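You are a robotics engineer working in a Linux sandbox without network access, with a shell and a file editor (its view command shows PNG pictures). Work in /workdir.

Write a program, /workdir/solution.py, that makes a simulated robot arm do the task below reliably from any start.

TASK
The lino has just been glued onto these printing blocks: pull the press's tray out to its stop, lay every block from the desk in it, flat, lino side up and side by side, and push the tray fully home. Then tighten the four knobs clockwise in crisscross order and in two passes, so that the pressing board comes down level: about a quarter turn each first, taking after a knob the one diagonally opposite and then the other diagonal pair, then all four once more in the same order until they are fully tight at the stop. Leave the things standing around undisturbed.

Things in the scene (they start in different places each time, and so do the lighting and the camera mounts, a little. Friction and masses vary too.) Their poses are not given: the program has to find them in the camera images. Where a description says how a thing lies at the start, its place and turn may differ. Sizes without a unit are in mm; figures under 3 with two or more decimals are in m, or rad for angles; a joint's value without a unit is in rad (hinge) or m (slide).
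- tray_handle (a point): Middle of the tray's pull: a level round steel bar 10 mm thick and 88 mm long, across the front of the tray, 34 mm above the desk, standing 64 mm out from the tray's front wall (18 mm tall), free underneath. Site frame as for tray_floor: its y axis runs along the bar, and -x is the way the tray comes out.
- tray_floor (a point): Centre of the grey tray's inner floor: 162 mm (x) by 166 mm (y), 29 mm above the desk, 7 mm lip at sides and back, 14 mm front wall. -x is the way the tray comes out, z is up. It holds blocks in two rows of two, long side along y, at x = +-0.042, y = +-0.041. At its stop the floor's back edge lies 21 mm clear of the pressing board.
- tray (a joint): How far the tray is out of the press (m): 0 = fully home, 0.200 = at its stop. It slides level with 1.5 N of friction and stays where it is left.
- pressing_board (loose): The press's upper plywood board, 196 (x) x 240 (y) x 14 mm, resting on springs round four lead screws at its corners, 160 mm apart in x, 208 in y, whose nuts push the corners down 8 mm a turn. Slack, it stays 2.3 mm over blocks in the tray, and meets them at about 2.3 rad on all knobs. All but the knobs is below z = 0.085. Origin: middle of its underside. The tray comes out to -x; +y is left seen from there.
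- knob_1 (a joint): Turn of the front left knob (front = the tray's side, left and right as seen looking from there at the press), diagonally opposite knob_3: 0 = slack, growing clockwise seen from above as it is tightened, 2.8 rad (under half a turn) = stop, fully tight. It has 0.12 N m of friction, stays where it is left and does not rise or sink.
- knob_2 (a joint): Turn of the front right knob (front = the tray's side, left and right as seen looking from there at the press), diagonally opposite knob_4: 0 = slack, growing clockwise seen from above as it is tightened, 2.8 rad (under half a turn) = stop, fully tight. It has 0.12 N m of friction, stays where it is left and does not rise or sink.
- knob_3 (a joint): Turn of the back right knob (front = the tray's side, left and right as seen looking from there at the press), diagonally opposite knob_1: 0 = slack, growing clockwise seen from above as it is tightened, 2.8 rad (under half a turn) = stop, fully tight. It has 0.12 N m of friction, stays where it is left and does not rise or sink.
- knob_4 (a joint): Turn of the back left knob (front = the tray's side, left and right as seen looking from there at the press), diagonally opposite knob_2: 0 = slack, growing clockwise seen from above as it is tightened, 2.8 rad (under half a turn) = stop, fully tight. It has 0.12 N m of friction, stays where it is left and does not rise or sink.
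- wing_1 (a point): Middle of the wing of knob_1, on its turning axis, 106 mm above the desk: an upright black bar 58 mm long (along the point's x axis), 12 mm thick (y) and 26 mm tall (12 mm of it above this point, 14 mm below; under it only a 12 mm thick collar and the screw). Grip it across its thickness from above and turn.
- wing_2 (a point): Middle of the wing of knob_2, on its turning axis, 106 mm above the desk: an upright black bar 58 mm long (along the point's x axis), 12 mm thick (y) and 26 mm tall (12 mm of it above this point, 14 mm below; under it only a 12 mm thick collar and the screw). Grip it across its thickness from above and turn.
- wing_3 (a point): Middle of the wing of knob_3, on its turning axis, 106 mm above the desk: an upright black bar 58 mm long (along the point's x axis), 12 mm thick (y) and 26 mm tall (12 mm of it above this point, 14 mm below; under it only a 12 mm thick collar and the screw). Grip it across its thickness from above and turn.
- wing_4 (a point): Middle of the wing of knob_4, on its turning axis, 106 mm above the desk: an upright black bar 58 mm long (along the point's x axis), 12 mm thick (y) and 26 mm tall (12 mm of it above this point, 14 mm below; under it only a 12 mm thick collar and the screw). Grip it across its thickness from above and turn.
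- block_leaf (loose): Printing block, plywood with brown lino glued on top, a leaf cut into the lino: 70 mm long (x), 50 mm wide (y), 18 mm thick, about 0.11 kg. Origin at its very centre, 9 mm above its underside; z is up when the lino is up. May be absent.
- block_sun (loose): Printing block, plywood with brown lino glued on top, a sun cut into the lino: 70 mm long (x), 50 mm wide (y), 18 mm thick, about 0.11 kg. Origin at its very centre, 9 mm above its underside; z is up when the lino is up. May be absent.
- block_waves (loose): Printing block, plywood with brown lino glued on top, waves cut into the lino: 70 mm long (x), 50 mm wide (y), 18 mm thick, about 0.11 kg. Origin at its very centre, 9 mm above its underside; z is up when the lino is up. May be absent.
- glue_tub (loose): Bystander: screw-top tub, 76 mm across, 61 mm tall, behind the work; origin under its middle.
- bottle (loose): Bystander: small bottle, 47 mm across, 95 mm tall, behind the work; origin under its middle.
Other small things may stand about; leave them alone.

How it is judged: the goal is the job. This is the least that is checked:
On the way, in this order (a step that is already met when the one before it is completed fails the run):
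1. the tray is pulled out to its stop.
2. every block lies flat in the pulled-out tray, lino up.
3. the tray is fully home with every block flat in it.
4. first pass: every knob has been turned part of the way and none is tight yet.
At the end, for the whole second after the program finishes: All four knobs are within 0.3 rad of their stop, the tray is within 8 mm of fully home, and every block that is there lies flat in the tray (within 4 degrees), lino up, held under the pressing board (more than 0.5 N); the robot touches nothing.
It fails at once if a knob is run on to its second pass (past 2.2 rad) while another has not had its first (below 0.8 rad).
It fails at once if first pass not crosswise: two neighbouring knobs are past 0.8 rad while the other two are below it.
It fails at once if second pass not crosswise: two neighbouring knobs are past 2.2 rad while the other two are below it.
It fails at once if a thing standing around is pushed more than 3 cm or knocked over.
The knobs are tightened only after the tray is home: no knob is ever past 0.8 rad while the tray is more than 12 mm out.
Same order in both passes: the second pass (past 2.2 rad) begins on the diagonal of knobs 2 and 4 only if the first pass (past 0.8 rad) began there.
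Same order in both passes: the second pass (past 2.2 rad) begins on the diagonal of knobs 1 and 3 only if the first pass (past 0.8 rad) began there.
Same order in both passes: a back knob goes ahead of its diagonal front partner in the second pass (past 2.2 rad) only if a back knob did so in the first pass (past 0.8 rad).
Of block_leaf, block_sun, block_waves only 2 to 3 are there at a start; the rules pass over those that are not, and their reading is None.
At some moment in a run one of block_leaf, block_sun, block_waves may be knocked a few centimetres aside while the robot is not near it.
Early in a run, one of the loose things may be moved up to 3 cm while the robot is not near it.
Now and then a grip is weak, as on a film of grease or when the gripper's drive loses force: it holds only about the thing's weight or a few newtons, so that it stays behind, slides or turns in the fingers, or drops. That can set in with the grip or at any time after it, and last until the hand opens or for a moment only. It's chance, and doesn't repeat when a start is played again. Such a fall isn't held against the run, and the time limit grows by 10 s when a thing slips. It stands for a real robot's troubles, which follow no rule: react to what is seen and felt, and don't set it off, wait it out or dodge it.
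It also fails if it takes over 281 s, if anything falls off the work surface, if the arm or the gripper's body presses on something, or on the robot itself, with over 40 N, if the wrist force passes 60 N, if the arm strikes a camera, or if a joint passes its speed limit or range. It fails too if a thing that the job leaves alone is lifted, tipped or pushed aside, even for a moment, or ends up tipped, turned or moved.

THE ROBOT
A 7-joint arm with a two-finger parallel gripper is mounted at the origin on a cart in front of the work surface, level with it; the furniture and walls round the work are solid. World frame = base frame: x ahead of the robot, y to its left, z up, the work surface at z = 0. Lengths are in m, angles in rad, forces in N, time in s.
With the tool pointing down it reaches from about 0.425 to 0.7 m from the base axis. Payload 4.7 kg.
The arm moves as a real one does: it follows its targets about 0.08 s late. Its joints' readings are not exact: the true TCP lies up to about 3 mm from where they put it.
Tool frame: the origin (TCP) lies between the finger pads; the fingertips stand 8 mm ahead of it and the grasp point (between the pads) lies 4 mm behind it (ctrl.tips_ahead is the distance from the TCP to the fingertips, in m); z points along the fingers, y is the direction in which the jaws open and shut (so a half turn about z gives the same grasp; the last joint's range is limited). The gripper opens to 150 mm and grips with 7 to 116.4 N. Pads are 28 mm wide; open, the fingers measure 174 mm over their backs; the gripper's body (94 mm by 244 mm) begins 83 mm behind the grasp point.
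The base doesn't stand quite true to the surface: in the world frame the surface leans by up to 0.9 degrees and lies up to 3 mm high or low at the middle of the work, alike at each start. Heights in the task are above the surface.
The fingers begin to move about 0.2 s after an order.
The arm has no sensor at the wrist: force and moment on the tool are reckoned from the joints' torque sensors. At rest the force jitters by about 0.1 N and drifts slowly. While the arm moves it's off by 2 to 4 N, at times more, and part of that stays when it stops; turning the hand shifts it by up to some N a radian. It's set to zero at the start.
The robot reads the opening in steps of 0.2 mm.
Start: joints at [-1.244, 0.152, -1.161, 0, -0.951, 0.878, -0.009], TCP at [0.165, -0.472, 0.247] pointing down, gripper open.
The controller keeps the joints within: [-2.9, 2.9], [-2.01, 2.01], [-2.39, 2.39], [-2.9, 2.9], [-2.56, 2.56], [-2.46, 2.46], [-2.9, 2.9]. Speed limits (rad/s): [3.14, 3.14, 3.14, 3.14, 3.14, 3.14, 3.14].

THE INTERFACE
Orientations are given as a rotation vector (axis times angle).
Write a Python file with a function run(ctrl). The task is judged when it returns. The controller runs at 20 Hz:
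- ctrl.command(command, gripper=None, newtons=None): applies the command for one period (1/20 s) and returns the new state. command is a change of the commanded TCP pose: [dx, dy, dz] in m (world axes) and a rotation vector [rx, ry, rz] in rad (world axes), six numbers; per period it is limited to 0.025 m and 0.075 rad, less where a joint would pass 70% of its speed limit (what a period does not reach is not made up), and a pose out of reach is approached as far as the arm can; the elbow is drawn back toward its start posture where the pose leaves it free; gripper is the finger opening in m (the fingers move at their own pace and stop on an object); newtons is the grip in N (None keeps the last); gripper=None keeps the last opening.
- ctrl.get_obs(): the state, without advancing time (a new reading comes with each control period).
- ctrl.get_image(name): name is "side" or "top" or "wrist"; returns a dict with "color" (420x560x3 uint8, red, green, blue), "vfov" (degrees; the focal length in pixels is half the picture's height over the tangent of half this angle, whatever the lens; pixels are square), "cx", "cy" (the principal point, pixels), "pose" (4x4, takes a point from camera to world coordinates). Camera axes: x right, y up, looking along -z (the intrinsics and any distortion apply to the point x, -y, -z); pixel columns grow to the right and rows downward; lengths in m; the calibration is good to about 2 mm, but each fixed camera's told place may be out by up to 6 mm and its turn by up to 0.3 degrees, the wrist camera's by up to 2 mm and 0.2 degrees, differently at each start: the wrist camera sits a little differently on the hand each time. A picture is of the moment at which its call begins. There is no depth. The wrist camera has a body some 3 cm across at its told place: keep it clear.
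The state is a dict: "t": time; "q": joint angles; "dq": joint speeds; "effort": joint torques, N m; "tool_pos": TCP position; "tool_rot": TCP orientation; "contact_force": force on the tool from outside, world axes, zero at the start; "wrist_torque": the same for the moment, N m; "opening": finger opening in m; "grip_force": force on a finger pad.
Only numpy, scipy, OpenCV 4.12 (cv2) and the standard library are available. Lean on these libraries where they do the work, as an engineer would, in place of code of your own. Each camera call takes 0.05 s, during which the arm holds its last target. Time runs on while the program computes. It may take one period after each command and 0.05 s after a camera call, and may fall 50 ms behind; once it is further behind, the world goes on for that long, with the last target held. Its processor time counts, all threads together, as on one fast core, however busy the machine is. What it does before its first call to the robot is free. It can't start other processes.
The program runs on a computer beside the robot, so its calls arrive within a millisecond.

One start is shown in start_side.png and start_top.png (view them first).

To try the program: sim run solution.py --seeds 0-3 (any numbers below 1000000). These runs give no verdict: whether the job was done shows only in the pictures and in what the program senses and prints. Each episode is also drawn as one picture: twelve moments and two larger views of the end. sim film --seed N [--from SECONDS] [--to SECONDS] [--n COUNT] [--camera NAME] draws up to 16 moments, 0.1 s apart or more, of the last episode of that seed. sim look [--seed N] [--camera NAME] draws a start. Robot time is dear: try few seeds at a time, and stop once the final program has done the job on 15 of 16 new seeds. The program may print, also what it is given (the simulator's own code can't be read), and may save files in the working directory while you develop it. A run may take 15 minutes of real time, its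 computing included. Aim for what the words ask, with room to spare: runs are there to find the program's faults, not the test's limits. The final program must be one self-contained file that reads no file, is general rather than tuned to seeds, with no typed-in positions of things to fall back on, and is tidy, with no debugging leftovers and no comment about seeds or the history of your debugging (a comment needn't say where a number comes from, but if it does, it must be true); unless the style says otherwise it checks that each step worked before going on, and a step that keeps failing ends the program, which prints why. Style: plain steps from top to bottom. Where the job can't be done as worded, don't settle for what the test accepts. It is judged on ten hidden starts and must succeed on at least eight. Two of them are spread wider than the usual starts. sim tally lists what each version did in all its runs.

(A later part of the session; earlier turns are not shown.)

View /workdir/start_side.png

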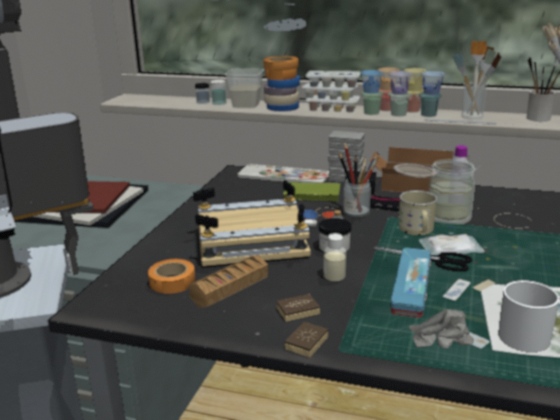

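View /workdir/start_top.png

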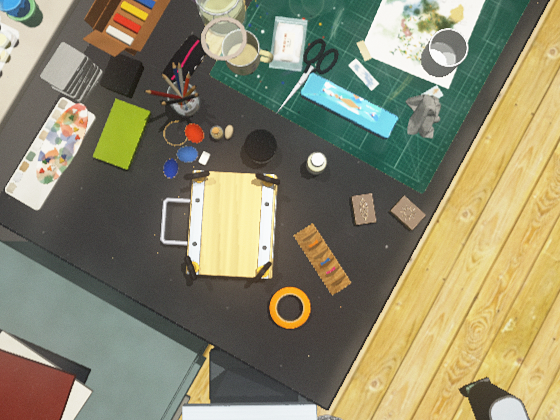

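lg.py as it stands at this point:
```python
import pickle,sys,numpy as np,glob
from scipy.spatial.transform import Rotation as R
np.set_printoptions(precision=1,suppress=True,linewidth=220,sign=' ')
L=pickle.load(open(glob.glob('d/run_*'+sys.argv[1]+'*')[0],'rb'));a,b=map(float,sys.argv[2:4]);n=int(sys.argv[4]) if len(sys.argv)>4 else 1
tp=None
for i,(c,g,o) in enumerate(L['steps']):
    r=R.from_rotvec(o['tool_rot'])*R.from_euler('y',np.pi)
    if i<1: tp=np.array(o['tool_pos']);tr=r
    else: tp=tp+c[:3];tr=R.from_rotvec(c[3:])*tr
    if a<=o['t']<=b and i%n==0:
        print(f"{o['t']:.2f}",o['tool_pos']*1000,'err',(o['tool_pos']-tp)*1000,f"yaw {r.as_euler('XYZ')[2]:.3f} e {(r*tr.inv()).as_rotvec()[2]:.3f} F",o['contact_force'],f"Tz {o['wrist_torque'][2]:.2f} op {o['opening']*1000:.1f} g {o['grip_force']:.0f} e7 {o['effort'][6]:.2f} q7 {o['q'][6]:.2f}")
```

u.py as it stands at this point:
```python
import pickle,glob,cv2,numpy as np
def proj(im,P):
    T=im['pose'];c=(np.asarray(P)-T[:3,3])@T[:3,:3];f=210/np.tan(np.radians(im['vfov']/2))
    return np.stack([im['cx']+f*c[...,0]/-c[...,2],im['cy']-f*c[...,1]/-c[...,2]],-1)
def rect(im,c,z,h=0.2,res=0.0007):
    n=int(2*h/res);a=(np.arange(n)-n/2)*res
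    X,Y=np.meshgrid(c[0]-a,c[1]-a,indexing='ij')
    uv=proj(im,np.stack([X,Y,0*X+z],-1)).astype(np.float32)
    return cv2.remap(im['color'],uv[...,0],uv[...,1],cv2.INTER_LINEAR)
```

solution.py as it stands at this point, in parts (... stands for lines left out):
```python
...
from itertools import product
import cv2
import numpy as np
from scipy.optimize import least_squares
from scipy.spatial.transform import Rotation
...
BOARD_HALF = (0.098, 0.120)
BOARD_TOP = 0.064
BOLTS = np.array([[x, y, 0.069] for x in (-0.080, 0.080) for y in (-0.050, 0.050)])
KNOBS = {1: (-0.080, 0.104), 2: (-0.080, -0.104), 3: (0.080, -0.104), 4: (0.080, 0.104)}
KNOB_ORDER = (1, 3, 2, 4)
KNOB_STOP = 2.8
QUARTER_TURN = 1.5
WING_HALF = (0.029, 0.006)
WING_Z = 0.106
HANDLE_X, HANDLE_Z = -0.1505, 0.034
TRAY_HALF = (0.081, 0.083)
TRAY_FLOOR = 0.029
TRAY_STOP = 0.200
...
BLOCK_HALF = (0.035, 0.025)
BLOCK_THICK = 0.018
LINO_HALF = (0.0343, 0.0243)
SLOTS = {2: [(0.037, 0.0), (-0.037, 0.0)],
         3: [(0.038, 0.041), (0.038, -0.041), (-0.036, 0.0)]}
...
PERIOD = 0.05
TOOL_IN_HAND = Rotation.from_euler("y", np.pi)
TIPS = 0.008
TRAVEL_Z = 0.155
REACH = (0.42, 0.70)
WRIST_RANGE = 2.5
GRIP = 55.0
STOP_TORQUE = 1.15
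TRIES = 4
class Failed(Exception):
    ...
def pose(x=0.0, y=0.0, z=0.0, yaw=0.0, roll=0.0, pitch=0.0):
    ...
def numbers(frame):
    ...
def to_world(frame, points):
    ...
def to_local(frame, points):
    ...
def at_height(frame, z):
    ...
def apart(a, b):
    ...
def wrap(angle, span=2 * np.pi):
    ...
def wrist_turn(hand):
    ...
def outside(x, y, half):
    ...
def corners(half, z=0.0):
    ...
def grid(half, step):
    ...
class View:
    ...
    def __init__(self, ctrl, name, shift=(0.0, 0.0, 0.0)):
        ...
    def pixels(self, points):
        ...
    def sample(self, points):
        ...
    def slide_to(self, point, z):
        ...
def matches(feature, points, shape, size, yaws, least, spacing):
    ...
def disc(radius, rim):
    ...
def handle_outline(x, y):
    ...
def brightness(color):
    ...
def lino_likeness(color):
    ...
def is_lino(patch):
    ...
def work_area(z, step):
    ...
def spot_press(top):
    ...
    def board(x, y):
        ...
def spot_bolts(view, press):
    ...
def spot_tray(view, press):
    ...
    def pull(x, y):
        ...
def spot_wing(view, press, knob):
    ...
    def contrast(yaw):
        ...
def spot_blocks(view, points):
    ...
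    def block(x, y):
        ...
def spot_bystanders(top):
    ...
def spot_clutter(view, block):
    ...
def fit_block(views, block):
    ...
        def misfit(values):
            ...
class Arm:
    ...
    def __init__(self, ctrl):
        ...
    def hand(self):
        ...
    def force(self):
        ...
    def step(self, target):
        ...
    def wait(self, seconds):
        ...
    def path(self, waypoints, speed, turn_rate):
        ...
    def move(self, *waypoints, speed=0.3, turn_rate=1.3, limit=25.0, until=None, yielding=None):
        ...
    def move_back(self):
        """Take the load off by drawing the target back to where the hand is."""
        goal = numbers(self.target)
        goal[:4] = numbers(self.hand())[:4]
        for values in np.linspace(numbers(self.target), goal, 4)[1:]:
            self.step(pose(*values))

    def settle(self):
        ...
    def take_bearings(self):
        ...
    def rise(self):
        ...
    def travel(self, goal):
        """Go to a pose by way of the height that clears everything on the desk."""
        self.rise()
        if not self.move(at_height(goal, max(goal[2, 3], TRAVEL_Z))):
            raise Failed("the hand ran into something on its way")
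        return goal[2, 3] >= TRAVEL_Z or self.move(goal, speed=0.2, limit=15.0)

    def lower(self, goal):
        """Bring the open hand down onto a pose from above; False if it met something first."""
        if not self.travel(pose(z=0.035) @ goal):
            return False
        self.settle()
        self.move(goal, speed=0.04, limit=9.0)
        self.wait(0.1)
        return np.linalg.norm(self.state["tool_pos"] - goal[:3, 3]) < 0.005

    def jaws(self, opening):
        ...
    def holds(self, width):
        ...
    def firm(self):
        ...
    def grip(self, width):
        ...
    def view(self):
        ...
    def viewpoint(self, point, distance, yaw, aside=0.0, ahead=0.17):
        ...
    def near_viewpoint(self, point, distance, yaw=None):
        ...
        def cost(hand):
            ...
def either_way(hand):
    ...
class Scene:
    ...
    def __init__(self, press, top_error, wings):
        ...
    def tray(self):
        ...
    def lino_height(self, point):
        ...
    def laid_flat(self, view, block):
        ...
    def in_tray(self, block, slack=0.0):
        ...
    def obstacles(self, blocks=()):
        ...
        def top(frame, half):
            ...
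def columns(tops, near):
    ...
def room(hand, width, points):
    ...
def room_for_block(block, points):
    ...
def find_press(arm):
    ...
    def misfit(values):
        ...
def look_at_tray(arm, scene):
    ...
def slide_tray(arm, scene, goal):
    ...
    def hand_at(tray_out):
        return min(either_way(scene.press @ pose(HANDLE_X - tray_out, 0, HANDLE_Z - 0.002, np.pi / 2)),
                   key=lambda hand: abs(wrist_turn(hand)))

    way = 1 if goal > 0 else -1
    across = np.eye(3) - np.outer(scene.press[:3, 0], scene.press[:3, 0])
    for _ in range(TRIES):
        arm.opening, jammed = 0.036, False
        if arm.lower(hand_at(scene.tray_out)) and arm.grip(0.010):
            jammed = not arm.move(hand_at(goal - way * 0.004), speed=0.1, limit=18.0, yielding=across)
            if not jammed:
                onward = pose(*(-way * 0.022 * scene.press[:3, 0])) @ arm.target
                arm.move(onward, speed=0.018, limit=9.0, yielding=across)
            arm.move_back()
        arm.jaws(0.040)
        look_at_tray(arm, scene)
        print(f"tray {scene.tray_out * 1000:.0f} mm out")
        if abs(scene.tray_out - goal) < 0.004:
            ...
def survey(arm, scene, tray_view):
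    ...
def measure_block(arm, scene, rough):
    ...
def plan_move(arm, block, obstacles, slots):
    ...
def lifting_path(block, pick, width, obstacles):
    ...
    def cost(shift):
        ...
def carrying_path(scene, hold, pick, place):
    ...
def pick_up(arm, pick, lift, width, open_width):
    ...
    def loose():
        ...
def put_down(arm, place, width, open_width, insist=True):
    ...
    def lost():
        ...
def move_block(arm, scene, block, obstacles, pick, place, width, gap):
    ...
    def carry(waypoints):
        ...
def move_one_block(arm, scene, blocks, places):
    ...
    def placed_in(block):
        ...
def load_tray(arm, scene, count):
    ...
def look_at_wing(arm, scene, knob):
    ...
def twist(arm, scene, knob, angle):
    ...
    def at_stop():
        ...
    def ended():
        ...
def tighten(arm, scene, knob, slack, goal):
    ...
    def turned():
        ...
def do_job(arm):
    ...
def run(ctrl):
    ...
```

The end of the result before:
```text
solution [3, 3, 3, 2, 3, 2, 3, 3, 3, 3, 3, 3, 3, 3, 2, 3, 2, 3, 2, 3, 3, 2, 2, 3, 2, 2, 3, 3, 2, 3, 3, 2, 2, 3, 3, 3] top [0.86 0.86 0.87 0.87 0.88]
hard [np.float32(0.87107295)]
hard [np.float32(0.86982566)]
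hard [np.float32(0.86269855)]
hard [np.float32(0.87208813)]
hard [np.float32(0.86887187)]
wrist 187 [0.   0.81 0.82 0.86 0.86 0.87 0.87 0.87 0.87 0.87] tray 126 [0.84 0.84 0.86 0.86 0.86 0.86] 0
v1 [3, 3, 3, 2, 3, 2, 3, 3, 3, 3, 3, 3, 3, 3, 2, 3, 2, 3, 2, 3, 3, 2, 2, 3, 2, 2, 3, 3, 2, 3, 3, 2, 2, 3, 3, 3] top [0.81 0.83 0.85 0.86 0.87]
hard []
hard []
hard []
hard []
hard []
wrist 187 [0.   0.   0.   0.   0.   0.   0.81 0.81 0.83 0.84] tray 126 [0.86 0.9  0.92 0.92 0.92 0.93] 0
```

```bash
cd /workdir; python3 lg.py 27902 16.5 19.2 3; echo; python3 lg.py 27902 85 87.4 3; cat > p2.py <<'E'
import numpy as np
def run(ctrl):
    np.set_printoptions(precision=3,suppress=True)
    o=ctrl.get_obs();u=o['tool_pos'][:2]/np.linalg.norm(o['tool_pos'][:2])
    for i in range(20): o=ctrl.command([0,0,-.007,0,0,0])
    for i in range(60):
        o=ctrl.command([*(u*.006),0,0,0,0])
        if i>30 and i%4==3: print(round(np.linalg.norm(o['tool_pos'][:2]),3),o['tool_pos'][2].round(3),o['tool_rot'],o['q'])
E
sim run p2.py --seeds 1; python3 - <<'E'
from u import *
L=pickle.load(open(sorted(glob.glob('d/p1_*'))[-1],'rb'))
a=cv2.resize(L[0]['top']['color'][40:140,130:230],None,fx=7,fy=7,interpolation=cv2.INTER_CUBIC)
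s=L[0]['side'];b=cv2.resize(s['color'][110:210,315:415],None,fx=7,fy=7,interpolation=cv2.INTER_CUBIC)
for z in (0,.1,.15,.2):
    u,v=proj(s,[.835,.16,z]);cv2.putText(b,f'- {z}',(int((u-315)*7),int((v-110)*7)),0,.6,(0,255,0),2)
for x in (.78,.8,.85):
  for y in (.1,.15,.2):
    u,v=proj(L[0]['top'],[x,y,.16]);cv2.putText(a,f'.{x},{y}',(int((u-130)*7),int((v-40)*7)),0,.5,(0,255,0),1)
cv2.imwrite('m.png',np.hstack([a,b])[:,:,::-1])
E
```

View /workdir/m.png

```text
16.54 [ 528.5  365.8   29.4] err [  2.9 -13.6   4.6] yaw 0.089 e 0.004 F [-1.  -2.4  8.2] Tz 0.25 op 9.3 g 55 e7 0.43 q7 0.51
16.69 [ 528.3  368.5   29.4] err [  2.9 -13.6   4.5] yaw 0.089 e 0.004 F [-1.1 -2.6  9.8] Tz 0.26 op 9.3 g 55 e7 0.45 q7 0.51
16.84 [ 528.   371.2   29.4] err [  2.9 -13.6   4.5] yaw 0.089 e 0.004 F [-1.1 -3.2  8.4] Tz 0.35 op 9.3 g 55 e7 0.51 q7 0.52
16.99 [ 527.8  373.8   29.4] err [  2.9 -13.7   4.5] yaw 0.089 e 0.004 F [-1.3 -2.1  7.8] Tz 0.24 op 9.3 g 55 e7 0.44 q7 0.52
17.14 [ 527.6  375.6   29.4] err [  3.  -14.6   4.5] yaw 0.089 e 0.004 F [-0.9 -3.9  8.7] Tz 0.18 op 9.3 g 55 e7 0.35 q7 0.52
17.29 [ 527.7  375.6   29.4] err [  3.3 -17.3   4.5] yaw 0.089 e 0.004 F [-1.4 -4.4 10.2] Tz -0.03 op 9.3 g 55 e7 0.13 q7 0.53
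17.44 [ 527.6  375.6   29.3] err [  3.4 -19.9   4.5] yaw 0.089 e 0.004 F [ -0. -10.  12.] Tz 0.01 op 9.3 g 55 e7 0.17 q7 0.53
17.59 [ 527.6  375.7   29.3] err [  3.  -15.2   5.6] yaw 0.088 e 0.004 F [ -0.8 -13.   12.7] Tz 0.22 op 9.3 g 55 e7 0.07 q7 0.53
17.74 [ 527.7  374.9   29.3] err [ 2.  -4.3  7.6] yaw 0.089 e 0.004 F [-5.4  4.1 19.2] Tz -0.08 op 9.3 g 55 e7 -0.22 q7 0.52
17.89 [ 527.8  373.8   29.3] err [ 2.  -5.4  7.7] yaw 0.089 e 0.004 F [-2.9  0.1 19.8] Tz -0.14 op 9.3 g 55 e7 -0.28 q7 0.52
18.04 [ 527.8  373.8   29.3] err [ 2.  -5.3  7.6] yaw 0.089 e 0.004 F [-2.8  0.3 20. ] Tz -0.18 op 9.3 g 55 e7 -0.34 q7 0.52
18.19 [ 528.8  374.3   26.3] err [ 2.9 -4.8  4.7] yaw 0.089 e 0.004 F [-1.   0.3  2.8] Tz 0.07 op 32.7 g 0 e7 0.01 q7 0.52
18.34 [ 527.9  373.8   25.9] err [ 2.1 -5.4  4.2] yaw 0.089 e 0.004 F [ 0.4 -0.1  2.4] Tz -0.12 op 39.6 g 0 e7 0.07 q7 0.52
18.49 [ 527.9  373.7   27.3] err [ 2.1 -5.4  5.7] yaw 0.088 e 0.003 F [-0.6  0.6  3. ] Tz 0.01 op 40.0 g 0 e7 0.21 q7 0.52
18.64 [ 528.   374.1   28.6] err [ 2.2 -5.   6.1] yaw 0.087 e 0.002 F [-1.5  0.9  2. ] Tz 0.15 op 40.0 g 0 e7 0.29 q7 0.52
18.79 [ 527.2  373.7   31. ] err [ 1.4 -5.4 -1.4] yaw 0.087 e 0.002 F [ 0.2  0.7  0.5] Tz -0.04 op 40.0 g 0 e7 0.14 q7 0.52
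18.94 [ 523.8  371.7   48.1] err [-2.  -7.4 -8.6] yaw 0.087 e 0.002 F [-1.1  1.1 -1.4] Tz -0.04 op 40.0 g 0 e7 0.15 q7 0.52
19.09 [ 527.3  374.9   80.6] err [ 1.5 -4.2 -5.9] yaw 0.088 e 0.003 F [-1.3  1.5  1. ] Tz 0.08 op 40.0 g 0 e7 0.26 q7 0.52

85.05 [ 543.7  187.    30.7] err [ 0.5  5.1  6.1] yaw 0.095 e 0.010 F [ 0.1  3.2  8.1] Tz -0.46 op 9.3 g 55 e7 -0.66 q7 0.23
85.20 [ 543.7  187.    30.7] err [ 0.3  7.8  6.1] yaw 0.098 e 0.013 F [-0.4  3.8  8.5] Tz -0.52 op 9.3 g 55 e7 -0.73 q7 0.22
85.35 [ 543.9  184.4   30.7] err [ 0.3  7.9  6.1] yaw 0.098 e 0.014 F [-1.6  1.9  7.6] Tz -0.24 op 9.3 g 55 e7 -0.49 q7 0.22
85.50 [ 544.2  181.7   30.7] err [ 0.3  7.9  6.1] yaw 0.098 e 0.014 F [-2.   3.8  7.7] Tz -0.31 op 9.3 g 55 e7 -0.55 q7 0.21
85.65 [ 544.4  179.    30.7] err [ 0.3  7.9  6.1] yaw 0.098 e 0.013 F [-0.5  3.5  7.5] Tz -0.50 op 9.3 g 55 e7 -0.72 q7 0.21
85.80 [ 544.6  176.7   30.7] err [ 0.3  8.2  6.1] yaw 0.098 e 0.013 F [-3.1  7.   9.3] Tz -0.28 op 9.3 g 55 e7 -0.49 q7 0.20
85.95 [ 544.7  176.6   30.7] err [  0.   10.8   6.1] yaw 0.101 e 0.016 F [-4.8 12.2  8. ] Tz -0.32 op 9.3 g 55 e7 -0.58 q7 0.20
86.10 [ 544.6  177.2   30.7] err [ 1.7 -3.   7.7] yaw 0.100 e 0.004 F [ 0.1 -0.4  8.3] Tz -0.41 op 9.3 g 55 e7 -0.18 q7 0.20
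86.25 [ 544.5  177.8   30.7] err [ 1.8 -3.   7.7] yaw 0.097 e 0.000 F [ 1.5 -1.2  9.7] Tz -0.39 op 9.3 g 55 e7 -0.15 q7 0.21
86.40 [ 544.5  178.1   30.7] err [ 1.7 -2.7  7.6] yaw 0.096 e -0.000 F [ 0.9 -0.8  9.8] Tz -0.33 op 9.3 g 55 e7 -0.10 q7 0.21
86.55 [ 543.2  178.2   29.1] err [ 0.5 -2.6  6. ] yaw 0.099 e 0.003 F [-0.7  1.2  0.1] Tz -0.05 op 23.0 g 0 e7 -0.03 q7 0.21
86.70 [ 542.1  177.5   29.2] err [-0.6 -3.3  6.1] yaw 0.099 e 0.003 F [-0.2  0.6  0.2] Tz -0.08 op 39.1 g 0 e7 0.05 q7 0.21
86.85 [ 542.1  177.1   29.1] err [-0.7 -3.7  6. ] yaw 0.100 e 0.004 F [-1.1  1.2 -0. ] Tz -0.01 op 40.0 g 0 e7 0.19 q7 0.21
87.00 [ 542.1  176.8   29. ] err [-0.6 -3.9  5.8] yaw 0.100 e 0.004 F [-0.3  1.4  0.6] Tz -0.12 op 40.0 g 0 e7 0.04 q7 0.21
87.15 [ 544.1  177.3   30.9] err [ 1.4 -3.5  2.1] yaw 0.100 e 0.004 F [-0.2  1.   1.1] Tz -0.01 op 40.0 g 0 e7 0.14 q7 0.21
87.30 [ 543.3  177.    41.2] err [ 0.6 -3.8 -7.6] yaw 0.100 e 0.003 F [-1.   1.2 -2.9] Tz -0.04 op 40.0 g 0 e7 0.12 q7 0.21
seed 1: ran (5.3 s)
  peaks (forces smoothed over 0.04 s; joint_speed as a share of its limit): {'wrist_N': 6.19, 'joint_speed': 0.66}
  printed:
    0.681 0.1 [-1.814 -2.557 -0.009] [-1.242  0.702 -0.81   0.001 -0.705  0.933 -0.007]
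    0.705 0.1 [-1.814 -2.557 -0.009] [-1.242  0.785 -0.694  0.001 -0.671  1.001 -0.007]
    0.729 0.1 [-1.814 -2.557 -0.009] [-1.241  0.876 -0.563  0.001 -0.628  1.084 -0.007]
    0.754 0.1 [-1.814 -2.556 -0.009] [-1.241  0.982 -0.409  0.001 -0.566  1.194 -0.007]
    0.778 0.1 [-1.814 -2.557 -0.009] [-1.241  1.121 -0.208  0.001 -0.453  1.368 -0.007]
    0.799 0.097 [-1.816 -2.559 -0.005] [-1.241  1.284 -0.022  0.001 -0.121  1.719 -0.007]
    0.805 0.095 [ 1.814  2.556 -0.006] [-1.241  1.312 -0.009  0.001 -0.002  1.811 -0.006]
    0.81 0.096 [ 1.808  2.546 -0.02 ] [-1.241  1.314 -0.003  0.001 -0.     1.802 -0.006]
seed 1 drawn, picture: /workdir/pics/film_29_1.png
1 run
```

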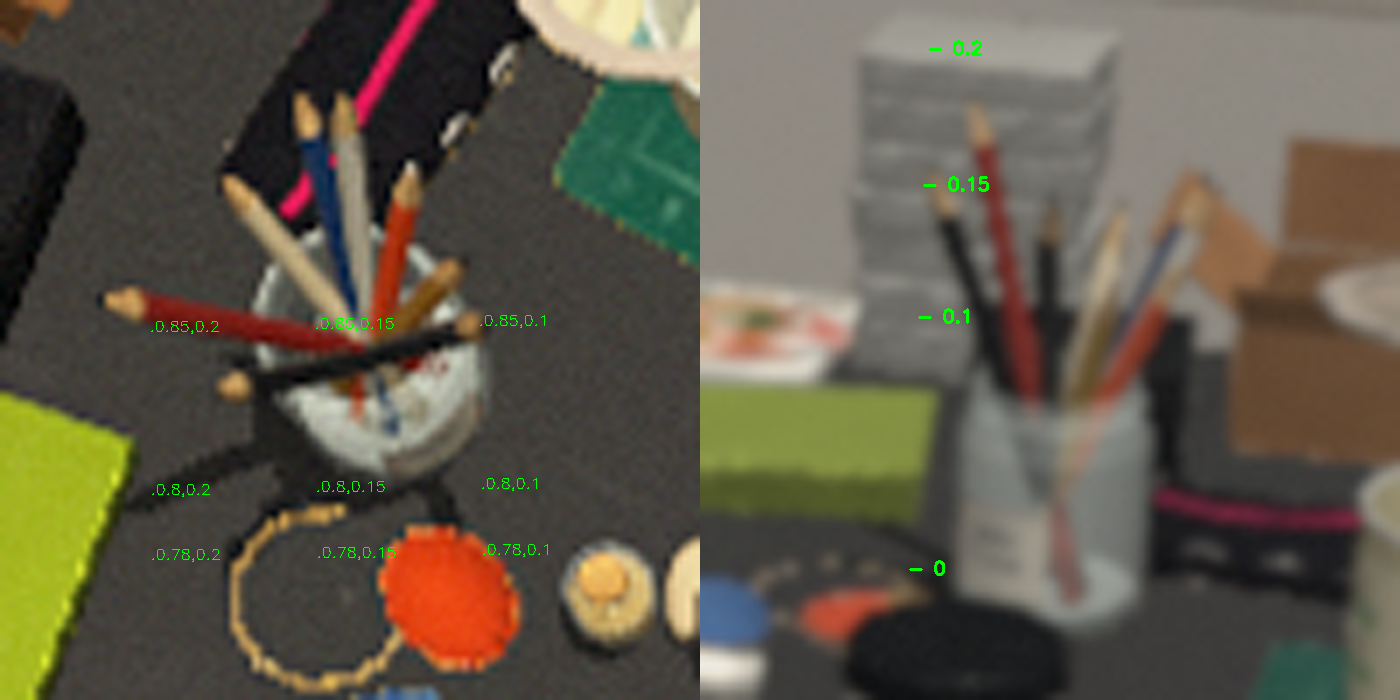

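```bash
cd /workdir; python3 - <<'E'
exec(open('ed.py').read())
rep('''        """Take the load off by drawing the target back to where the hand is."""
        goal = numbers(self.target)
        goal[:4] = numbers(self.hand())[:4]
''','''        """Take the load off by drawing the target most of the way back to where the hand is."""
        goal = numbers(self.target)
        goal[:4] += 0.7 * (numbers(self.hand()) - goal)[:4]
''')
rep('''            if not jammed:
                onward = pose(*(-way * 0.022 * scene.press[:3, 0])) @ arm.target
                arm.move(onward, speed=0.018, limit=9.0, yielding=across)
            arm.move_back()
        arm.jaws(0.040)''','''            onward = pose(*(-way * 0.022 * scene.press[:3, 0])) @ arm.target
            if not jammed and arm.move(onward, speed=0.018, limit=9.0, yielding=across):
                arm.move_back()
        arm.jaws(0.034)''')
rep("abs(scene.tray_out - goal) < 0.004","abs(scene.tray_out - goal) < 0.0045")
rep('''        return goal[2, 3] >= TRAVEL_Z or self.move(goal, speed=0.2, limit=15.0)
''','''
''')
rep('''"""Go to a pose by way of the height that clears everything on the desk."""''','''"""Go to a pose, or to above it, at a height that clears everything on the desk."""''')
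rep('''        if not self.travel(pose(z=0.035) @ goal):
            return False
''','''        self.travel(goal)
        self.settle()
        if not self.move(pose(z=0.035) @ goal, speed=0.2, limit=15.0):
            return False
''')
s=s.replace("way\")\n\n\n    def lower","way\")\n\n    def lower")
save()
E
cat -n solution.py; awk 'length>120' solution.py | wc -l
```

```text
     1	"""Load lino blocks into a screw press and tighten its four knobs crosswise in two passes.
     2	
     3	Poses are 4x4 matrices whose z axis points up.  The hand's frame has its origin at the TCP,
     4	x toward the wrist camera and y along the jaws.  The press's frame lies on the desk under the
     5	middle of the board; the tray comes out to -x.  A block's frame is in the middle of its lino.
     6	"""
     7	from itertools import product
     8	
     9	import cv2
    10	import numpy as np
    11	from scipy.optimize import least_squares
    12	from scipy.spatial.transform import Rotation
    13	
    14	# The press, in its own frame.
    15	BOARD_HALF = (0.098, 0.120)
    16	BOARD_TOP = 0.064
    17	BOLTS = np.array([[x, y, 0.069] for x in (-0.080, 0.080) for y in (-0.050, 0.050)])
    18	KNOBS = {1: (-0.080, 0.104), 2: (-0.080, -0.104), 3: (0.080, -0.104), 4: (0.080, 0.104)}
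    19	KNOB_ORDER = (1, 3, 2, 4)
    20	KNOB_STOP = 2.8
    21	QUARTER_TURN = 1.5
    22	WING_HALF = (0.029, 0.006)
    23	WING_Z = 0.106
    24	HANDLE_X, HANDLE_Z = -0.1505, 0.034
    25	TRAY_HALF = (0.081, 0.083)
    26	TRAY_FLOOR = 0.029
    27	TRAY_STOP = 0.200
    28	
    29	# The blocks, and their places on the tray's floor for two and for three of them.
    30	BLOCK_HALF = (0.035, 0.025)
    31	BLOCK_THICK = 0.018
    32	LINO_HALF = (0.0343, 0.0243)
    33	SLOTS = {2: [(0.037, 0.0), (-0.037, 0.0)],
    34	         3: [(0.038, 0.041), (0.038, -0.041), (-0.036, 0.0)]}
    35	
    36	# The hand.
    37	PERIOD = 0.05
    38	TOOL_IN_HAND = Rotation.from_euler("y", np.pi)
    39	TIPS = 0.008
    40	TRAVEL_Z = 0.155
    41	REACH = (0.42, 0.70)
    42	WRIST_RANGE = 2.5
    43	GRIP = 55.0
    44	STOP_TORQUE = 1.15
    45	TRIES = 4
    46	
    47	
    48	class Failed(Exception):
    49	    """A step that cannot be completed."""
    50	
    51	
    52	# ---------------------------------------------------------------- geometry
    53	
    54	def pose(x=0.0, y=0.0, z=0.0, yaw=0.0, roll=0.0, pitch=0.0):
    55	    matrix = np.eye(4)
    56	    matrix[:3, :3] = Rotation.from_euler("XYZ", [roll, pitch, yaw]).as_matrix()
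    57	    matrix[:3, 3] = x, y, z
    58	    return matrix
    59	
    60	
    61	def numbers(frame):
    62	    """The six arguments of pose() that give this frame."""
    63	    roll, pitch, yaw = Rotation.from_matrix(frame[:3, :3]).as_euler("XYZ")
    64	    return np.array([*frame[:3, 3], yaw, roll, pitch])
    65	
    66	
    67	def to_world(frame, points):
    68	    return np.asarray(points) @ frame[:3, :3].T + frame[:3, 3]
    69	
    70	
    71	def to_local(frame, points):
    72	    return (np.asarray(points) - frame[:3, 3]) @ frame[:3, :3]
    73	
    74	
    75	def at_height(frame, z):
    76	    return pose(z=z - frame[2, 3]) @ frame
    77	
    78	
    79	def apart(a, b):
    80	    """Level distance between two frames."""
    81	    return np.linalg.norm(a[:2, 3] - b[:2, 3])
    82	
    83	
    84	def wrap(angle, span=2 * np.pi):
    85	    return (angle + span / 2) % span - span / 2
    86	
    87	
    88	def wrist_turn(hand):
    89	    """How far the hand is turned from the middle of the last joint's range."""
    90	    return numbers(hand)[3] - np.arctan2(hand[1, 3], hand[0, 3])
    91	
    92	
    93	def outside(x, y, half):
    94	    """Distance from a centred rectangle; negative inside it."""
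    95	    return np.maximum(np.abs(x) - half[0], np.abs(y) - half[1])
    96	
    97	
    98	def corners(half, z=0.0):
    99	    return np.array([[i * half[0], j * half[1], z] for i, j in ((1, 1), (-1, 1), (-1, -1), (1, -1))])
   100	
   101	
   102	def grid(half, step):
   103	    """Points covering a centred rectangle, as an array [along x, along y, 3]."""
   104	    x, y = np.meshgrid(*(np.arange(-round(h / step), round(h / step) + 1) * step for h in half),
   105	                       indexing="ij")
   106	    return np.dstack([x, y, np.zeros_like(x)])
   107	
   108	
   109	# ---------------------------------------------------------------- seeing
   110	
   111	class View:
   112	    """One picture with its camera's geometry; `shift` corrects the camera's told place."""
   113	
   114	    def __init__(self, ctrl, name, shift=(0.0, 0.0, 0.0)):
   115	        image = ctrl.get_image(name)
   116	        self.color = image["color"].astype(np.float32)
   117	        self.pose = pose(*shift) @ image["pose"]
   118	        self.centre = np.array([image["cx"], image["cy"]])
   119	        self.focal = len(self.color) / 2 / np.tan(np.radians(image["vfov"]) / 2)
   120	        self.clear = np.ones(self.color.shape[:2], np.float32)
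   121	        if name == "wrist":     # the hand and a bracket on it hide the rest
   122	            self.clear[222:] = 0
   123	            self.clear[147:, 190:330] = 0
   124	
   125	    def pixels(self, points):
   126	        local = to_local(self.pose, points)
   127	        return self.centre + self.focal * local[..., :2] * (1, -1) / -local[..., 2:]
   128	
   129	    def sample(self, points):
   130	        """Colours at a 2-D array of world points, and which of the points are in sight."""
   131	        pixels = self.pixels(points).astype(np.float32)
   132	        color = cv2.remap(self.color, pixels, None, cv2.INTER_LINEAR, borderMode=cv2.BORDER_REPLICATE)
   133	        return color, cv2.remap(self.clear, pixels, None, cv2.INTER_LINEAR) > 0.99
   134	
   135	    def slide_to(self, point, z):
   136	        """The point at height z on the line of sight through `point`."""
   137	        eye = self.pose[:3, 3]
   138	        return eye + (point - eye) * (z - eye[2]) / (point[2] - eye[2])
   139	
   140	
   141	def matches(feature, points, shape, size, yaws, least, spacing):
   142	    """Places where `shape` shows in a map of `feature` over `points`, best first.
   143	
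   144	    `shape(x, y)` gives the distance from the outline and the pixels that count.
   145	    Returns (point, yaw) pairs, the yaw relative to the map.
   146	    """
   147	    step = np.linalg.norm(points[1, 0] - points[0, 0])
   148	    patch = grid((size, size), step)
   149	    padded = np.pad(feature.astype(np.float32), len(patch) // 2, mode="edge")
   150	    scores = []
   151	    for yaw in yaws:
   152	        distance, counts = shape(*to_local(pose(yaw=yaw), patch)[..., :2].transpose(2, 0, 1))
   153	        template = np.clip(0.5 - distance / step, 0, 1)
   154	        template = (template - template[counts].mean()) * counts
   155	        fit, total, squares = (cv2.matchTemplate(image, kernel.astype(np.float32), cv2.TM_CCORR) for image, kernel
   156	                               in ((padded, template), (padded, counts), (padded ** 2, counts)))
   157	        area = float(counts.sum())
   158	        spread = np.maximum(squares - total ** 2 / area, 0) + 0.002 * area
   159	        scores.append(fit / np.sqrt(spread * float(np.sum(template ** 2))))
   160	    score, best = np.max(scores, axis=0), np.argmax(scores, axis=0)
   161	    found = []
   162	    while score.max() > least:
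   163	        peak = np.unravel_index(score.argmax(), score.shape)
   164	        found.append((points[peak], yaws[best[peak]]))
   165	        score[np.linalg.norm(points - points[peak], axis=2) < spacing] = 0
   166	    return found
   167	
   168	
   169	def disc(radius, rim):
   170	    return lambda x, y: (np.hypot(x, y) - radius, np.hypot(x, y) < radius + rim)
   171	
   172	
   173	def handle_outline(x, y):
   174	    """Distance from the tray's U-shaped pull, whose bar lies along x = 0."""
   175	    return np.abs(outside(x - 0.05, y, (0.05, 0.05))) - 0.005
   176	
   177	
   178	def brightness(color):
   179	    return color.mean(axis=-1) / 255
   180	
   181	
   182	def lino_likeness(color):
   183	    """1 on the lino's dull reddish brown, 0 on grey, yellow and orange."""
   184	    red, green, blue = cv2.split(cv2.medianBlur(color, 5))
   185	    total = red + green + blue + 10
   186	    not_grey = (red - blue - 8 - 0.025 * total) / 15
   187	    not_orange = (0.225 - (red - blue) / total) / 0.03
   188	    not_yellow = (1.5 * (red - green) + 2 - (green - blue)) / 8
   189	    return np.clip(np.min([not_grey, not_orange, not_yellow], axis=0), 0, 1)
   190	
   191	
   192	def is_lino(patch):
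   193	    """Whether a patch is brown with pale carved lines, unlike a glow on the desk or a shadow on plywood."""
   194	    red, green, blue = np.median(patch, axis=(0, 1))
   195	    light = brightness(patch)
   196	    lines = cv2.morphologyEx(light, cv2.MORPH_TOPHAT, np.ones((7, 7)))
   197	    return (red - blue > 12 + 0.04 * (red + green + blue) and green - blue < 1.3 * (red - green) + 2
   198	            and np.percentile(lines, 90) > 0.05 * np.median(light))
   199	
   200	
   201	def work_area(z, step):
   202	    """Points at height z over everything the arm can reach in front of it."""
   203	    return grid((0.27, 0.58), step) + (0.58, 0, z)
   204	
   205	
   206	def spot_press(top):
   207	    """Rough frame of the press: a bright board with a pull on one side."""
   208	    def board(x, y):
   209	        return outside(x, y, BOARD_HALF), outside(x, y, BOARD_HALF) < 0.025
   210	
   211	    points = work_area(BOARD_TOP, 0.008)
   212	    found = matches(brightness(top.sample(points)[0]), points, board, 0.19,
   213	                    np.radians(np.arange(0, 180, 6)), 0.6, 0.3)
   214	    for point, yaw in found:
   215	        points = grid((0.2, 0.2), 0.002) + point
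   216	        for point, yaw in matches(brightness(top.sample(points)[0]), points, board, 0.19,
   217	                                  yaw + np.radians(np.arange(-5, 6)), 0.6, 1.0):
   218	            for press in either_way(pose(point[0], point[1], 0, yaw)):
   219	                if spot_tray(top, press) is not None:
   220	                    return press
   221	    raise Failed("the press is not to be seen")
   222	
   223	
   224	def spot_bolts(view, press):
   225	    """Pixels of the bolt heads on the board's steel strips, by their index in BOLTS."""
   226	    found = {}
   227	    for index, bolt in enumerate(BOLTS):
   228	        points = to_world(press, grid((0.024, 0.024), 0.0004) + bolt)
   229	        color, seen = view.sample(points)
   230	        darkness = -np.log(brightness(color) + 0.05)
   231	        heads = matches(darkness, points, disc(0.005, 0.003), 0.009, [0.0], 0.6, 0.05)
   232	        if heads and view.sample(grid((0.006, 0.006), 0.003) + heads[0][0])[1].all():
   233	            found[index] = view.pixels(heads[0][0])
   234	    return found
   235	
   236	
   237	def spot_tray(view, press):
   238	    """How far the tray is out, from where its pull is."""
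   239	    points = to_world(press, grid((0.19, 0.075), 0.001) + (HANDLE_X - TRAY_STOP / 2, 0, HANDLE_Z))
   240	
   241	    def pull(x, y):
   242	        return handle_outline(x, y), (np.abs(handle_outline(x, y)) < 0.008) & (x < 0.03)
   243	
   244	    steel = np.log(view.sample(points)[0].min(axis=2) + 10)
   245	    for point, _ in matches(steel, points, pull, 0.065, [0.0], 0.45, 0.02):
   246	        x, y, _ = to_local(press, point)
   247	        if abs(y) < 0.008 and -0.01 < HANDLE_X - x < TRAY_STOP + 0.01:
   248	            return HANDLE_X - x
   249	    return None
   250	
   251	
   252	def spot_wing(view, press, knob):
   253	    """Direction of a knob's wing in the press's frame: the one whose outline is darkest."""
   254	    hub = press @ pose(*KNOBS[knob], WING_Z)
   255	    box = np.vstack([corners((0.027, 0.0055), z) for z in (-0.011, 0.009)])
   256	    size, scale = 161, 0.0005 * view.focal / np.linalg.norm(view.pose[:3, 3] - hub[:3, 3])
   257	    origin = view.pixels(hub[:3, 3]) - scale * (size // 2)
   258	    crop = cv2.warpAffine(view.color, np.c_[np.eye(2) * scale, origin], (size, size),
   259	                          flags=cv2.INTER_LINEAR | cv2.WARP_INVERSE_MAP)
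   260	    light = np.log(crop.max(axis=2) + 10)
   261	
   262	    def contrast(yaw):
   263	        outline = (view.pixels(to_world(hub @ pose(yaw=yaw), box)) - origin) / scale
   264	        inner = cv2.fillConvexPoly(np.zeros((size, size), np.uint8),
   265	                                   cv2.convexHull(np.rint(outline).astype(np.int32)), 1)
   266	        rim = cv2.dilate(inner, np.ones((11, 11))) - inner
   267	        return 0.5 * light[rim > 0].mean() - light[inner > 0].mean()
   268	
   269	    return max(np.radians(np.arange(0, 180, 1.5)), key=contrast)
   270	
   271	
   272	def spot_blocks(view, points):
   273	    """Rough frames of the blocks whose lino shows in a level map over `points`."""
   274	    def block(x, y):
   275	        return outside(x, y, BLOCK_HALF), outside(x, y, BLOCK_HALF) < 0.007
   276	
   277	    color, seen = view.sample(points)
   278	    lino = (lino_likeness(color) * seen).astype(np.float32)
   279	    found = matches(lino, points, block, 0.054, np.radians(np.arange(0, 180, 5)), 0.62, 0.045)
   280	    blocks = [pose(*point, yaw) for point, yaw in found]
   281	    return [block for block in blocks if is_lino(view.sample(to_world(block, grid((0.029, 0.019), 0.001)))[0])]
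   282	
   283	
   284	def spot_bystanders(top):
   285	    """(Frame of the top, radius) of whatever looks like the pale bottle or the dark-lidded tub."""
   286	    found = []
   287	    for radius, height, sign in ((0.0235, 0.095, 1), (0.038, 0.061, -1)):
   288	        points = work_area(height - 0.01, 0.003)
   289	        light = top.sample(points)[0].min(axis=2) / 255
   290	        feature = light if sign > 0 else -np.log(np.minimum(light, 0.35) + 0.03)
   291	        found += [(pose(point[0], point[1], height), radius) for point, _ in
   292	                  matches(feature, points, disc(radius, 0.012), radius + 0.015, [0.0], 0.68, 0.05)]
   293	    return found
   294	
   295	
   296	def spot_clutter(view, block):
   297	    """Points of coloured or pale things round a block, but not of the green mat or the yellow floor."""
   298	    local = grid((0.08, 0.08), 0.002)
   299	    points = to_world(block, local)
   300	    color, seen = view.sample(points)
   301	    light, a, b = cv2.split(cv2.cvtColor(color / 255, cv2.COLOR_RGB2Lab))
   302	    green_or_yellow = (b > -6) & (a < 0.16 * b)
   303	    things = np.where(np.hypot(a, b) > 13, ~green_or_yellow, light > np.percentile(light, 25) + 35)
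   304	    things &= seen & (outside(local[..., 0], local[..., 1], BLOCK_HALF) > 0.005)
   305	    return points[cv2.morphologyEx(things.astype(np.uint8), cv2.MORPH_OPEN, np.ones((3, 3))) > 0]
   306	
   307	
   308	def fit_block(views, block):
   309	    """Fit a block's frame to its lino's edges; None if they do not fit.
   310	
   311	    One picture does not show height and tilt well, so then the given ones are kept.
   312	    """
   313	    firmness = np.array([20, 2, 2] if len(views) == 1 else [0.01, 0.002, 0.002])
   314	    ends = corners(LINO_HALF)
   315	    shares = np.linspace(0.12, 0.88, 12)[:, None]
   316	    rim = np.vstack([a + shares * (b - a) for a, b in zip(ends, np.roll(ends, -1, axis=0))])
< truncated lines 317-690 >
... pairs[:, 1], axis=1).argmin()].mean(axis=0)
   691	    block = fit_block(views, pose(*point, numbers(rough)[3]))
   692	    if block is None:
   693	        return None, None
   694	    if block[:3, 2] @ scene.press[:3, 2] > np.cos(np.radians(6)):
   695	        block = pose(*numbers(block)[:4], *numbers(scene.press)[4:])
   696	    clutter = np.vstack([spot_clutter(view, block) for view in views])
   697	    x, y, _ = to_local(scene.press, clutter).T
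   698	    on_desk = (outside(x, y, BOARD_HALF) > 0.005) & (outside(x + scene.tray_out, y, TRAY_HALF) > 0.01)
   699	    clutter[:, 2] = 0.04
   700	    return block, clutter[on_desk]
   701	
   702	
   703	def plan_move(arm, block, obstacles, slots):
   704	    """The grasp and slot that leave the hand the most room: (pick, place, width, gap), or None."""
   705	    at_block = columns(obstacles, block)
   706	    slots = [slot for slot in slots if room_for_block(slot, obstacles) > 0.003]
   707	    at_slots = [columns(obstacles, slot) for slot in slots]
   708	    best, best_cost = None, np.inf
   709	    leans = (0, -0.2, 0.2, -0.4, 0.4, -0.6, 0.6)
   710	    shifts = (0, -0.007, 0.007, -0.015, 0.015, -0.024, 0.024)
   711	    for lean, shift, across, depth in product(leans, shifts, (1, 0), (0.013, 0.009)):
   712	        if abs(shift) > BLOCK_HALF[1 - across] - 0.009:
   713	            continue
   714	        width = 2 * BLOCK_HALF[across]
   715	        awkward = 1.0 * (1 - across) + 6 * abs(lean) + 150 * (0.013 - depth) + 120 * abs(shift)
   716	        # A leaning pad grips with its lower corner, so that corner is what is aimed.
   717	        corner = 0.011 * np.sign(lean) * min(abs(lean) / 0.6, 1)
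   718	        grasp = (pose(yaw=(1 - across) * np.pi / 2) @ pose(shift, 0, 0.005 * abs(lean) - depth)
   719	                 @ pose(pitch=lean) @ pose(-corner, 0, TIPS))
   720	        for hold in either_way(grasp):
   721	            pick = block @ hold
   722	            if awkward > best_cost or abs(wrist_turn(pick)) > WRIST_RANGE:
   723	                continue
   724	            gap = room(pick, width, at_block)
   725	            if gap < 0.002:
   726	                continue
   727	            for rank, (slot, points) in enumerate(zip(slots, at_slots)):
   728	                for place in (end @ hold for end in either_way(slot)):
   729	                    turning = abs(numbers(pick)[3] - numbers(arm.target)[3]) + abs(numbers(place)[3] - numbers(pick)[3])
   730	                    cost = awkward + 600 * max(0.012 - gap, 0) + 0.1 * turning + 0.5 * rank
   731	                    if (cost < best_cost and abs(wrist_turn(place)) < WRIST_RANGE
   732	                            and room(place, width, points) > 0.004):
   733	                        best, best_cost = (pick, place, width, gap), cost
   734	    return best
   735	
   736	
   737	def lifting_path(block, pick, width, obstacles):
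   738	    """Waypoints to just off the ground, from where the block can go straight up: it may lie under a wing."""
   739	    points = columns(obstacles, block)
   740	    raised = pose(z=0.012)
   741	
   742	    def cost(shift):
   743	        start, end = (min(room(frame @ pick, width, points), room_for_block(frame @ block, points), 0.012)
   744	                      for frame in (pose(*shift / 2) @ raised, pose(*shift) @ raised))
   745	        return 0.1 * np.linalg.norm(shift) - end - 0.3 * start
   746	
   747	    shifts = [np.zeros(2)] + [reach * np.array([np.cos(way), np.sin(way)])
   748	                              for reach in (0.008, 0.016, 0.028) for way in np.arange(12) * np.pi / 6]
   749	    shift = min(shifts, key=cost)
   750	    return [pose(*shift) @ raised @ pick] if shift.any() else []
   751	
   752	
   753	def carrying_path(scene, hold, pick, place):
   754	    """Waypoints to above the slot: low, and between the knobs, so that a slip means a short fall."""
   755	    start, end = numbers(pick), numbers(place)
   756	    stops = [start[:2]]
   757	    for x in (0.125, -0.125):
   758	        if to_local(scene.press, pick[:3, 3])[0] > x + 0.02:
   759	            stops.append(to_world(scene.press, (x, 0, 0))[:2])
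   760	    stops.append(end[:2])
   761	    shares = np.cumsum(np.r_[0, np.linalg.norm(np.diff(stops, axis=0), axis=1) + 1e-6])
   762	    shares /= shares[-1]
   763	    obstacles = scene.obstacles()
   764	    low = max(scene.press[2, 3] + 0.095 if len(stops) > 2 else 0, start[2] + 0.03, end[2] + 0.04)
   765	    for z in np.arange(low, max(low, TRAVEL_Z) + 0.01, 0.015):
   766	        knots = np.array([[*stop, z, *(start + share * (end - start))[3:]] for stop, share in zip(stops, shares)])
   767	        along = [pose(*values) for a, b in zip(knots, knots[1:]) for values in np.linspace(a, b, 10)]
   768	        if all(min(room_for_block(pose(z=-0.01) @ hand @ hold, obstacles), room(hand, 0.07, obstacles)) > 0.012 for hand in along):
   769	            break
   770	    return [pose(*values) for values in knots]
   771	
   772	
   773	def pick_up(arm, pick, lift, width, open_width):
   774	    """Grip a block and lift it through waypoints, gripping anew if the grip is weak; True if it is held."""
   775	    def loose():
   776	        return not (arm.holds(width) and arm.firm())
   777	
   778	    arm.opening = open_width
   779	    if not arm.lower(pick):
   780	        return False
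   781	    for _ in range(TRIES):
   782	        arm.grip(width)
   783	        arm.wait(0.15)
   784	        if not (loose() and arm.holds(width)):
   785	            break
   786	        print("weak grip on the block")
   787	        arm.jaws(open_width)
   788	    if loose():
   789	        return False
   790	    if all(arm.move(point, speed=0.12 if point is lift[-1] else 0.04, until=loose) for point in lift):
   791	        return True
   792	    if arm.holds(width):
   793	        put_down(arm, at_height(arm.target, pick[2, 3]), width, open_width)
   794	    return False
   795	
   796	
   797	def put_down(arm, place, width, open_width, insist=True):
   798	    """Lower the held block until it touches, and let go; True if that was done.
   799	
   800	    Unless it is to `insist`, a block that meets something above its place is kept hold of.
   801	    """
   802	    def lost():
   803	        return not arm.holds(width)
   804	
   805	    above = pose(z=0.024) @ place
   806	    if arm.target[2, 3] > above[2, 3]:
   807	        arm.move(above, speed=0.1, until=lost)
   808	    arm.settle()
   809	    if not lost():
   810	        arm.move(pose(z=-0.005) @ place, speed=0.022, limit=7.0, until=lost)
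   811	    if lost() or (arm.hand()[2, 3] > place[2, 3] + 0.008 and not insist):
   812	        return False
   813	    arm.jaws(open_width)
   814	    arm.move(pose(z=0.02) @ arm.target, speed=0.05)
   815	    return True
   816	
   817	
   818	def move_block(arm, scene, block, obstacles, pick, place, width, gap):
   819	    """Pick a block up and lay it in its slot; returns how it went."""
   820	    def carry(waypoints):
   821	        return arm.move(*waypoints, speed=0.22, limit=30.0, until=lambda: not arm.holds(width))
   822	
   823	    aside = lifting_path(block, pick, width, obstacles)
   824	    clear = at_height(aside[-1], pick[2, 3]) if aside else pick
   825	    path = carrying_path(scene, np.linalg.inv(pick) @ block, clear, place)
   826	    open_width = width + np.clip(gap, 0.006, 0.018)
   827	    if not pick_up(arm, pick, aside + path[:1], width, open_width):
   828	        arm.jaws(open_width)
   829	        return "the block stayed behind"
   830	    if carry(path[1:]) and put_down(arm, place, width, width + 0.007, insist=False):
   831	        return "block laid down"
   832	    if arm.holds(width) and carry([at_height(arm.target, path[0][2, 3])]) and carry(path[::-1]):
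   833	        if put_down(arm, clear, width, open_width):
   834	            return "something was in the way, so the block was taken back"
   835	    if arm.holds(width):
   836	        raise Failed("the block ran into something on its way")
   837	    return "the block slipped out of the fingers"
   838	
   839	
   840	def move_one_block(arm, scene, blocks, places):
   841	    """Move the first block that needs it and can be moved; False if there is none."""
   842	    slots = [scene.tray() @ pose(x, y, BLOCK_THICK, np.pi / 2) for x, y in places]
   843	    one_hidden = all(scene.in_tray(block) for block in blocks)      # then another may be lying on it
   844	
   845	    def placed_in(block):
   846	        return [index for index, slot in enumerate(slots) if scene.in_tray(block) and apart(block, slot) < 0.006]
   847	
   848	    # Strays in the tray go first, then the desk's blocks, from the press outward.
   849	    for rough in sorted(blocks, key=lambda block: (len(placed_in(block)), block[2, 3] < TRAY_FLOOR,
   850	                                                   apart(block, scene.press))):
   851	        obstacles = scene.obstacles([block for block in blocks if block is not rough])
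   852	        targets = slots
   853	        if placed_in(rough) and not one_hidden:
   854	            # The lone slot is the only one that takes any grasp, so it is worth clearing.
   855	            targets = slots[:2] if placed_in(rough) == [2] else []
   856	        if scene.in_tray(rough) and not plan_move(arm, rough, obstacles, targets):
   857	            continue
   858	        block, clutter = measure_block(arm, scene, rough)
   859	        if block is None or (one_hidden and scene.in_tray(block)):
   860	            continue
   861	        obstacles = np.vstack([obstacles, clutter])
   862	        plan = plan_move(arm, block, obstacles, targets)
   863	        if plan:
   864	            print(move_block(arm, scene, block, obstacles, *plan))
   865	            return True
   866	    return False
   867	
   868	
   869	def load_tray(arm, scene, count):
   870	    """Move blocks until all of them are seen to lie flat in the tray."""
   871	    stuck = 0
   872	    for _ in range(count + 2 * TRIES):
   873	        view = look_at_tray(arm, scene)
   874	        if scene.tray_out < TRAY_STOP - 0.005:
   875	            slide_tray(arm, scene, TRAY_STOP)
   876	            continue
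   877	        blocks = survey(arm, scene, view)
   878	        # A block that cannot be shifted from against the tray's wall is let be.
   879	        loaded = sum(scene.in_tray(block, slack=0.002 if stuck else 0.0) for block in blocks)
   880	        print(f"{loaded} of {count} blocks in the tray")
   881	        if loaded >= count and (loaded >= min(len(blocks), max(SLOTS)) or stuck):
   882	            return
   883	        places = SLOTS[min(max(count, loaded + 1), max(SLOTS))]
   884	        stuck = 0 if move_one_block(arm, scene, blocks, places) else stuck + 1
   885	        if stuck == TRIES:
   886	            break
   887	    raise Failed("not every block could be found lino up, gripped and laid in the tray")
   888	
   889	
   890	# ---------------------------------------------------------------- the knobs
   891	
   892	def look_at_wing(arm, scene, knob):
   893	    arm.travel(arm.near_viewpoint(to_world(scene.press, (*KNOBS[knob], WING_Z)), 0.255))
   894	    scene.wings[knob] = spot_wing(arm.view(), scene.press, knob)
   895	
   896	
   897	def twist(arm, scene, knob, angle):
   898	    """Grip a wing and turn it clockwise by `angle`; True if it came up against its stop."""
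   899	    grasp = scene.press @ pose(*KNOBS[knob], WING_Z - 0.001, scene.wings[knob])
   900	    grasp = min(either_way(grasp), key=lambda hand: abs(wrist_turn(hand) - angle / 2))
   901	    arm.opening, thickness, torques = 0.040, 2 * WING_HALF[1], []
   902	
   903	    def at_stop():
   904	        """The last joint's torque drifts with its angle; the stop shows as a sudden rise."""
   905	        return len(torques) > 5 and torques[-1] - np.median(torques[-14:-3]) > STOP_TORQUE
   906	
   907	    def ended():
   908	        torques.append(arm.state["effort"][6])
   909	        return at_stop() or not arm.holds(thickness)
   910	
   911	    if arm.lower(grasp) and arm.grip(thickness):
   912	        torques += [arm.state["effort"][6]] * 5
   913	        arm.move(arm.target @ pose(yaw=-angle), turn_rate=0.7, yielding=np.eye(3), until=ended)
   914	        arm.wait(0.1)
   915	        arm.move_back()
   916	    arm.jaws(0.036)
   917	    return at_stop()
   918	
   919	
   920	def tighten(arm, scene, knob, slack, goal):
   921	    """Turn a knob to `goal`, counted from its wing's slack direction, until it is seen there."""
   922	    def turned():
   923	        return wrap(slack - scene.wings[knob] - KNOB_STOP / 2, np.pi) + KNOB_STOP / 2
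   924	
   925	    to_stop, stopped_at = goal == KNOB_STOP, -1.0
   926	    for _ in range(TRIES):
   927	        stopped = twist(arm, scene, knob, min(goal - turned() + 0.25 * to_stop, 2.0))
   928	        look_at_wing(arm, scene, knob)
   929	        print(f"knob {knob} turned {turned():.2f} rad" + (", stop felt" if stopped else ""))
   930	        if not to_stop and turned() > goal - 0.25:
   931	            return
   932	        # A knob may start a little way in, so its stop can come early; a very early one is felt for twice.
   933	        if to_stop and stopped and turned() > 2.1 and (turned() > goal - 0.35 or turned() < stopped_at + 0.08):
   934	            return
   935	        stopped_at = turned() if stopped else -1.0
   936	    raise Failed(f"knob {knob} does not turn to {goal:.1f} rad")
   937	
   938	
   939	# ---------------------------------------------------------------- the job
   940	
   941	def do_job(arm):
   942	    top = View(arm.ctrl, "top")
   943	    count = sum(np.linalg.norm(block[:2, 3]) < 0.82 for block in spot_blocks(top, work_area(BLOCK_THICK, 0.0025)))
   944	    count = int(np.clip(count, 2, 3))
   945	    arm.take_bearings()
   946	    scene = find_press(arm)
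   947	
   948	    for _ in range(2):      # a block that has been knocked onto the tray's lip keeps it from going home
   949	        if not slide_tray(arm, scene, TRAY_STOP):
   950	            raise Failed("the tray does not come out to its stop")
   951	        load_tray(arm, scene, count)
   952	        if slide_tray(arm, scene, 0.0):
   953	            break
   954	    else:
   955	        raise Failed("the tray does not go home")
   956	
   957	    slack = {}
   958	    for knob in KNOB_ORDER:
   959	        look_at_wing(arm, scene, knob)
   960	        slack[knob] = scene.wings[knob]
   961	        tighten(arm, scene, knob, slack[knob], QUARTER_TURN)
   962	    for knob in KNOB_ORDER:
   963	        tighten(arm, scene, knob, slack[knob], KNOB_STOP)
   964	
   965	
   966	def run(ctrl):
   967	    cv2.setNumThreads(1)
   968	    arm = Arm(ctrl)
   969	    try:
   970	        do_job(arm)
   971	        print("done")
   972	    except Failed as reason:
   973	        print("stopped:", reason)
   974	    arm.rise()
1
```

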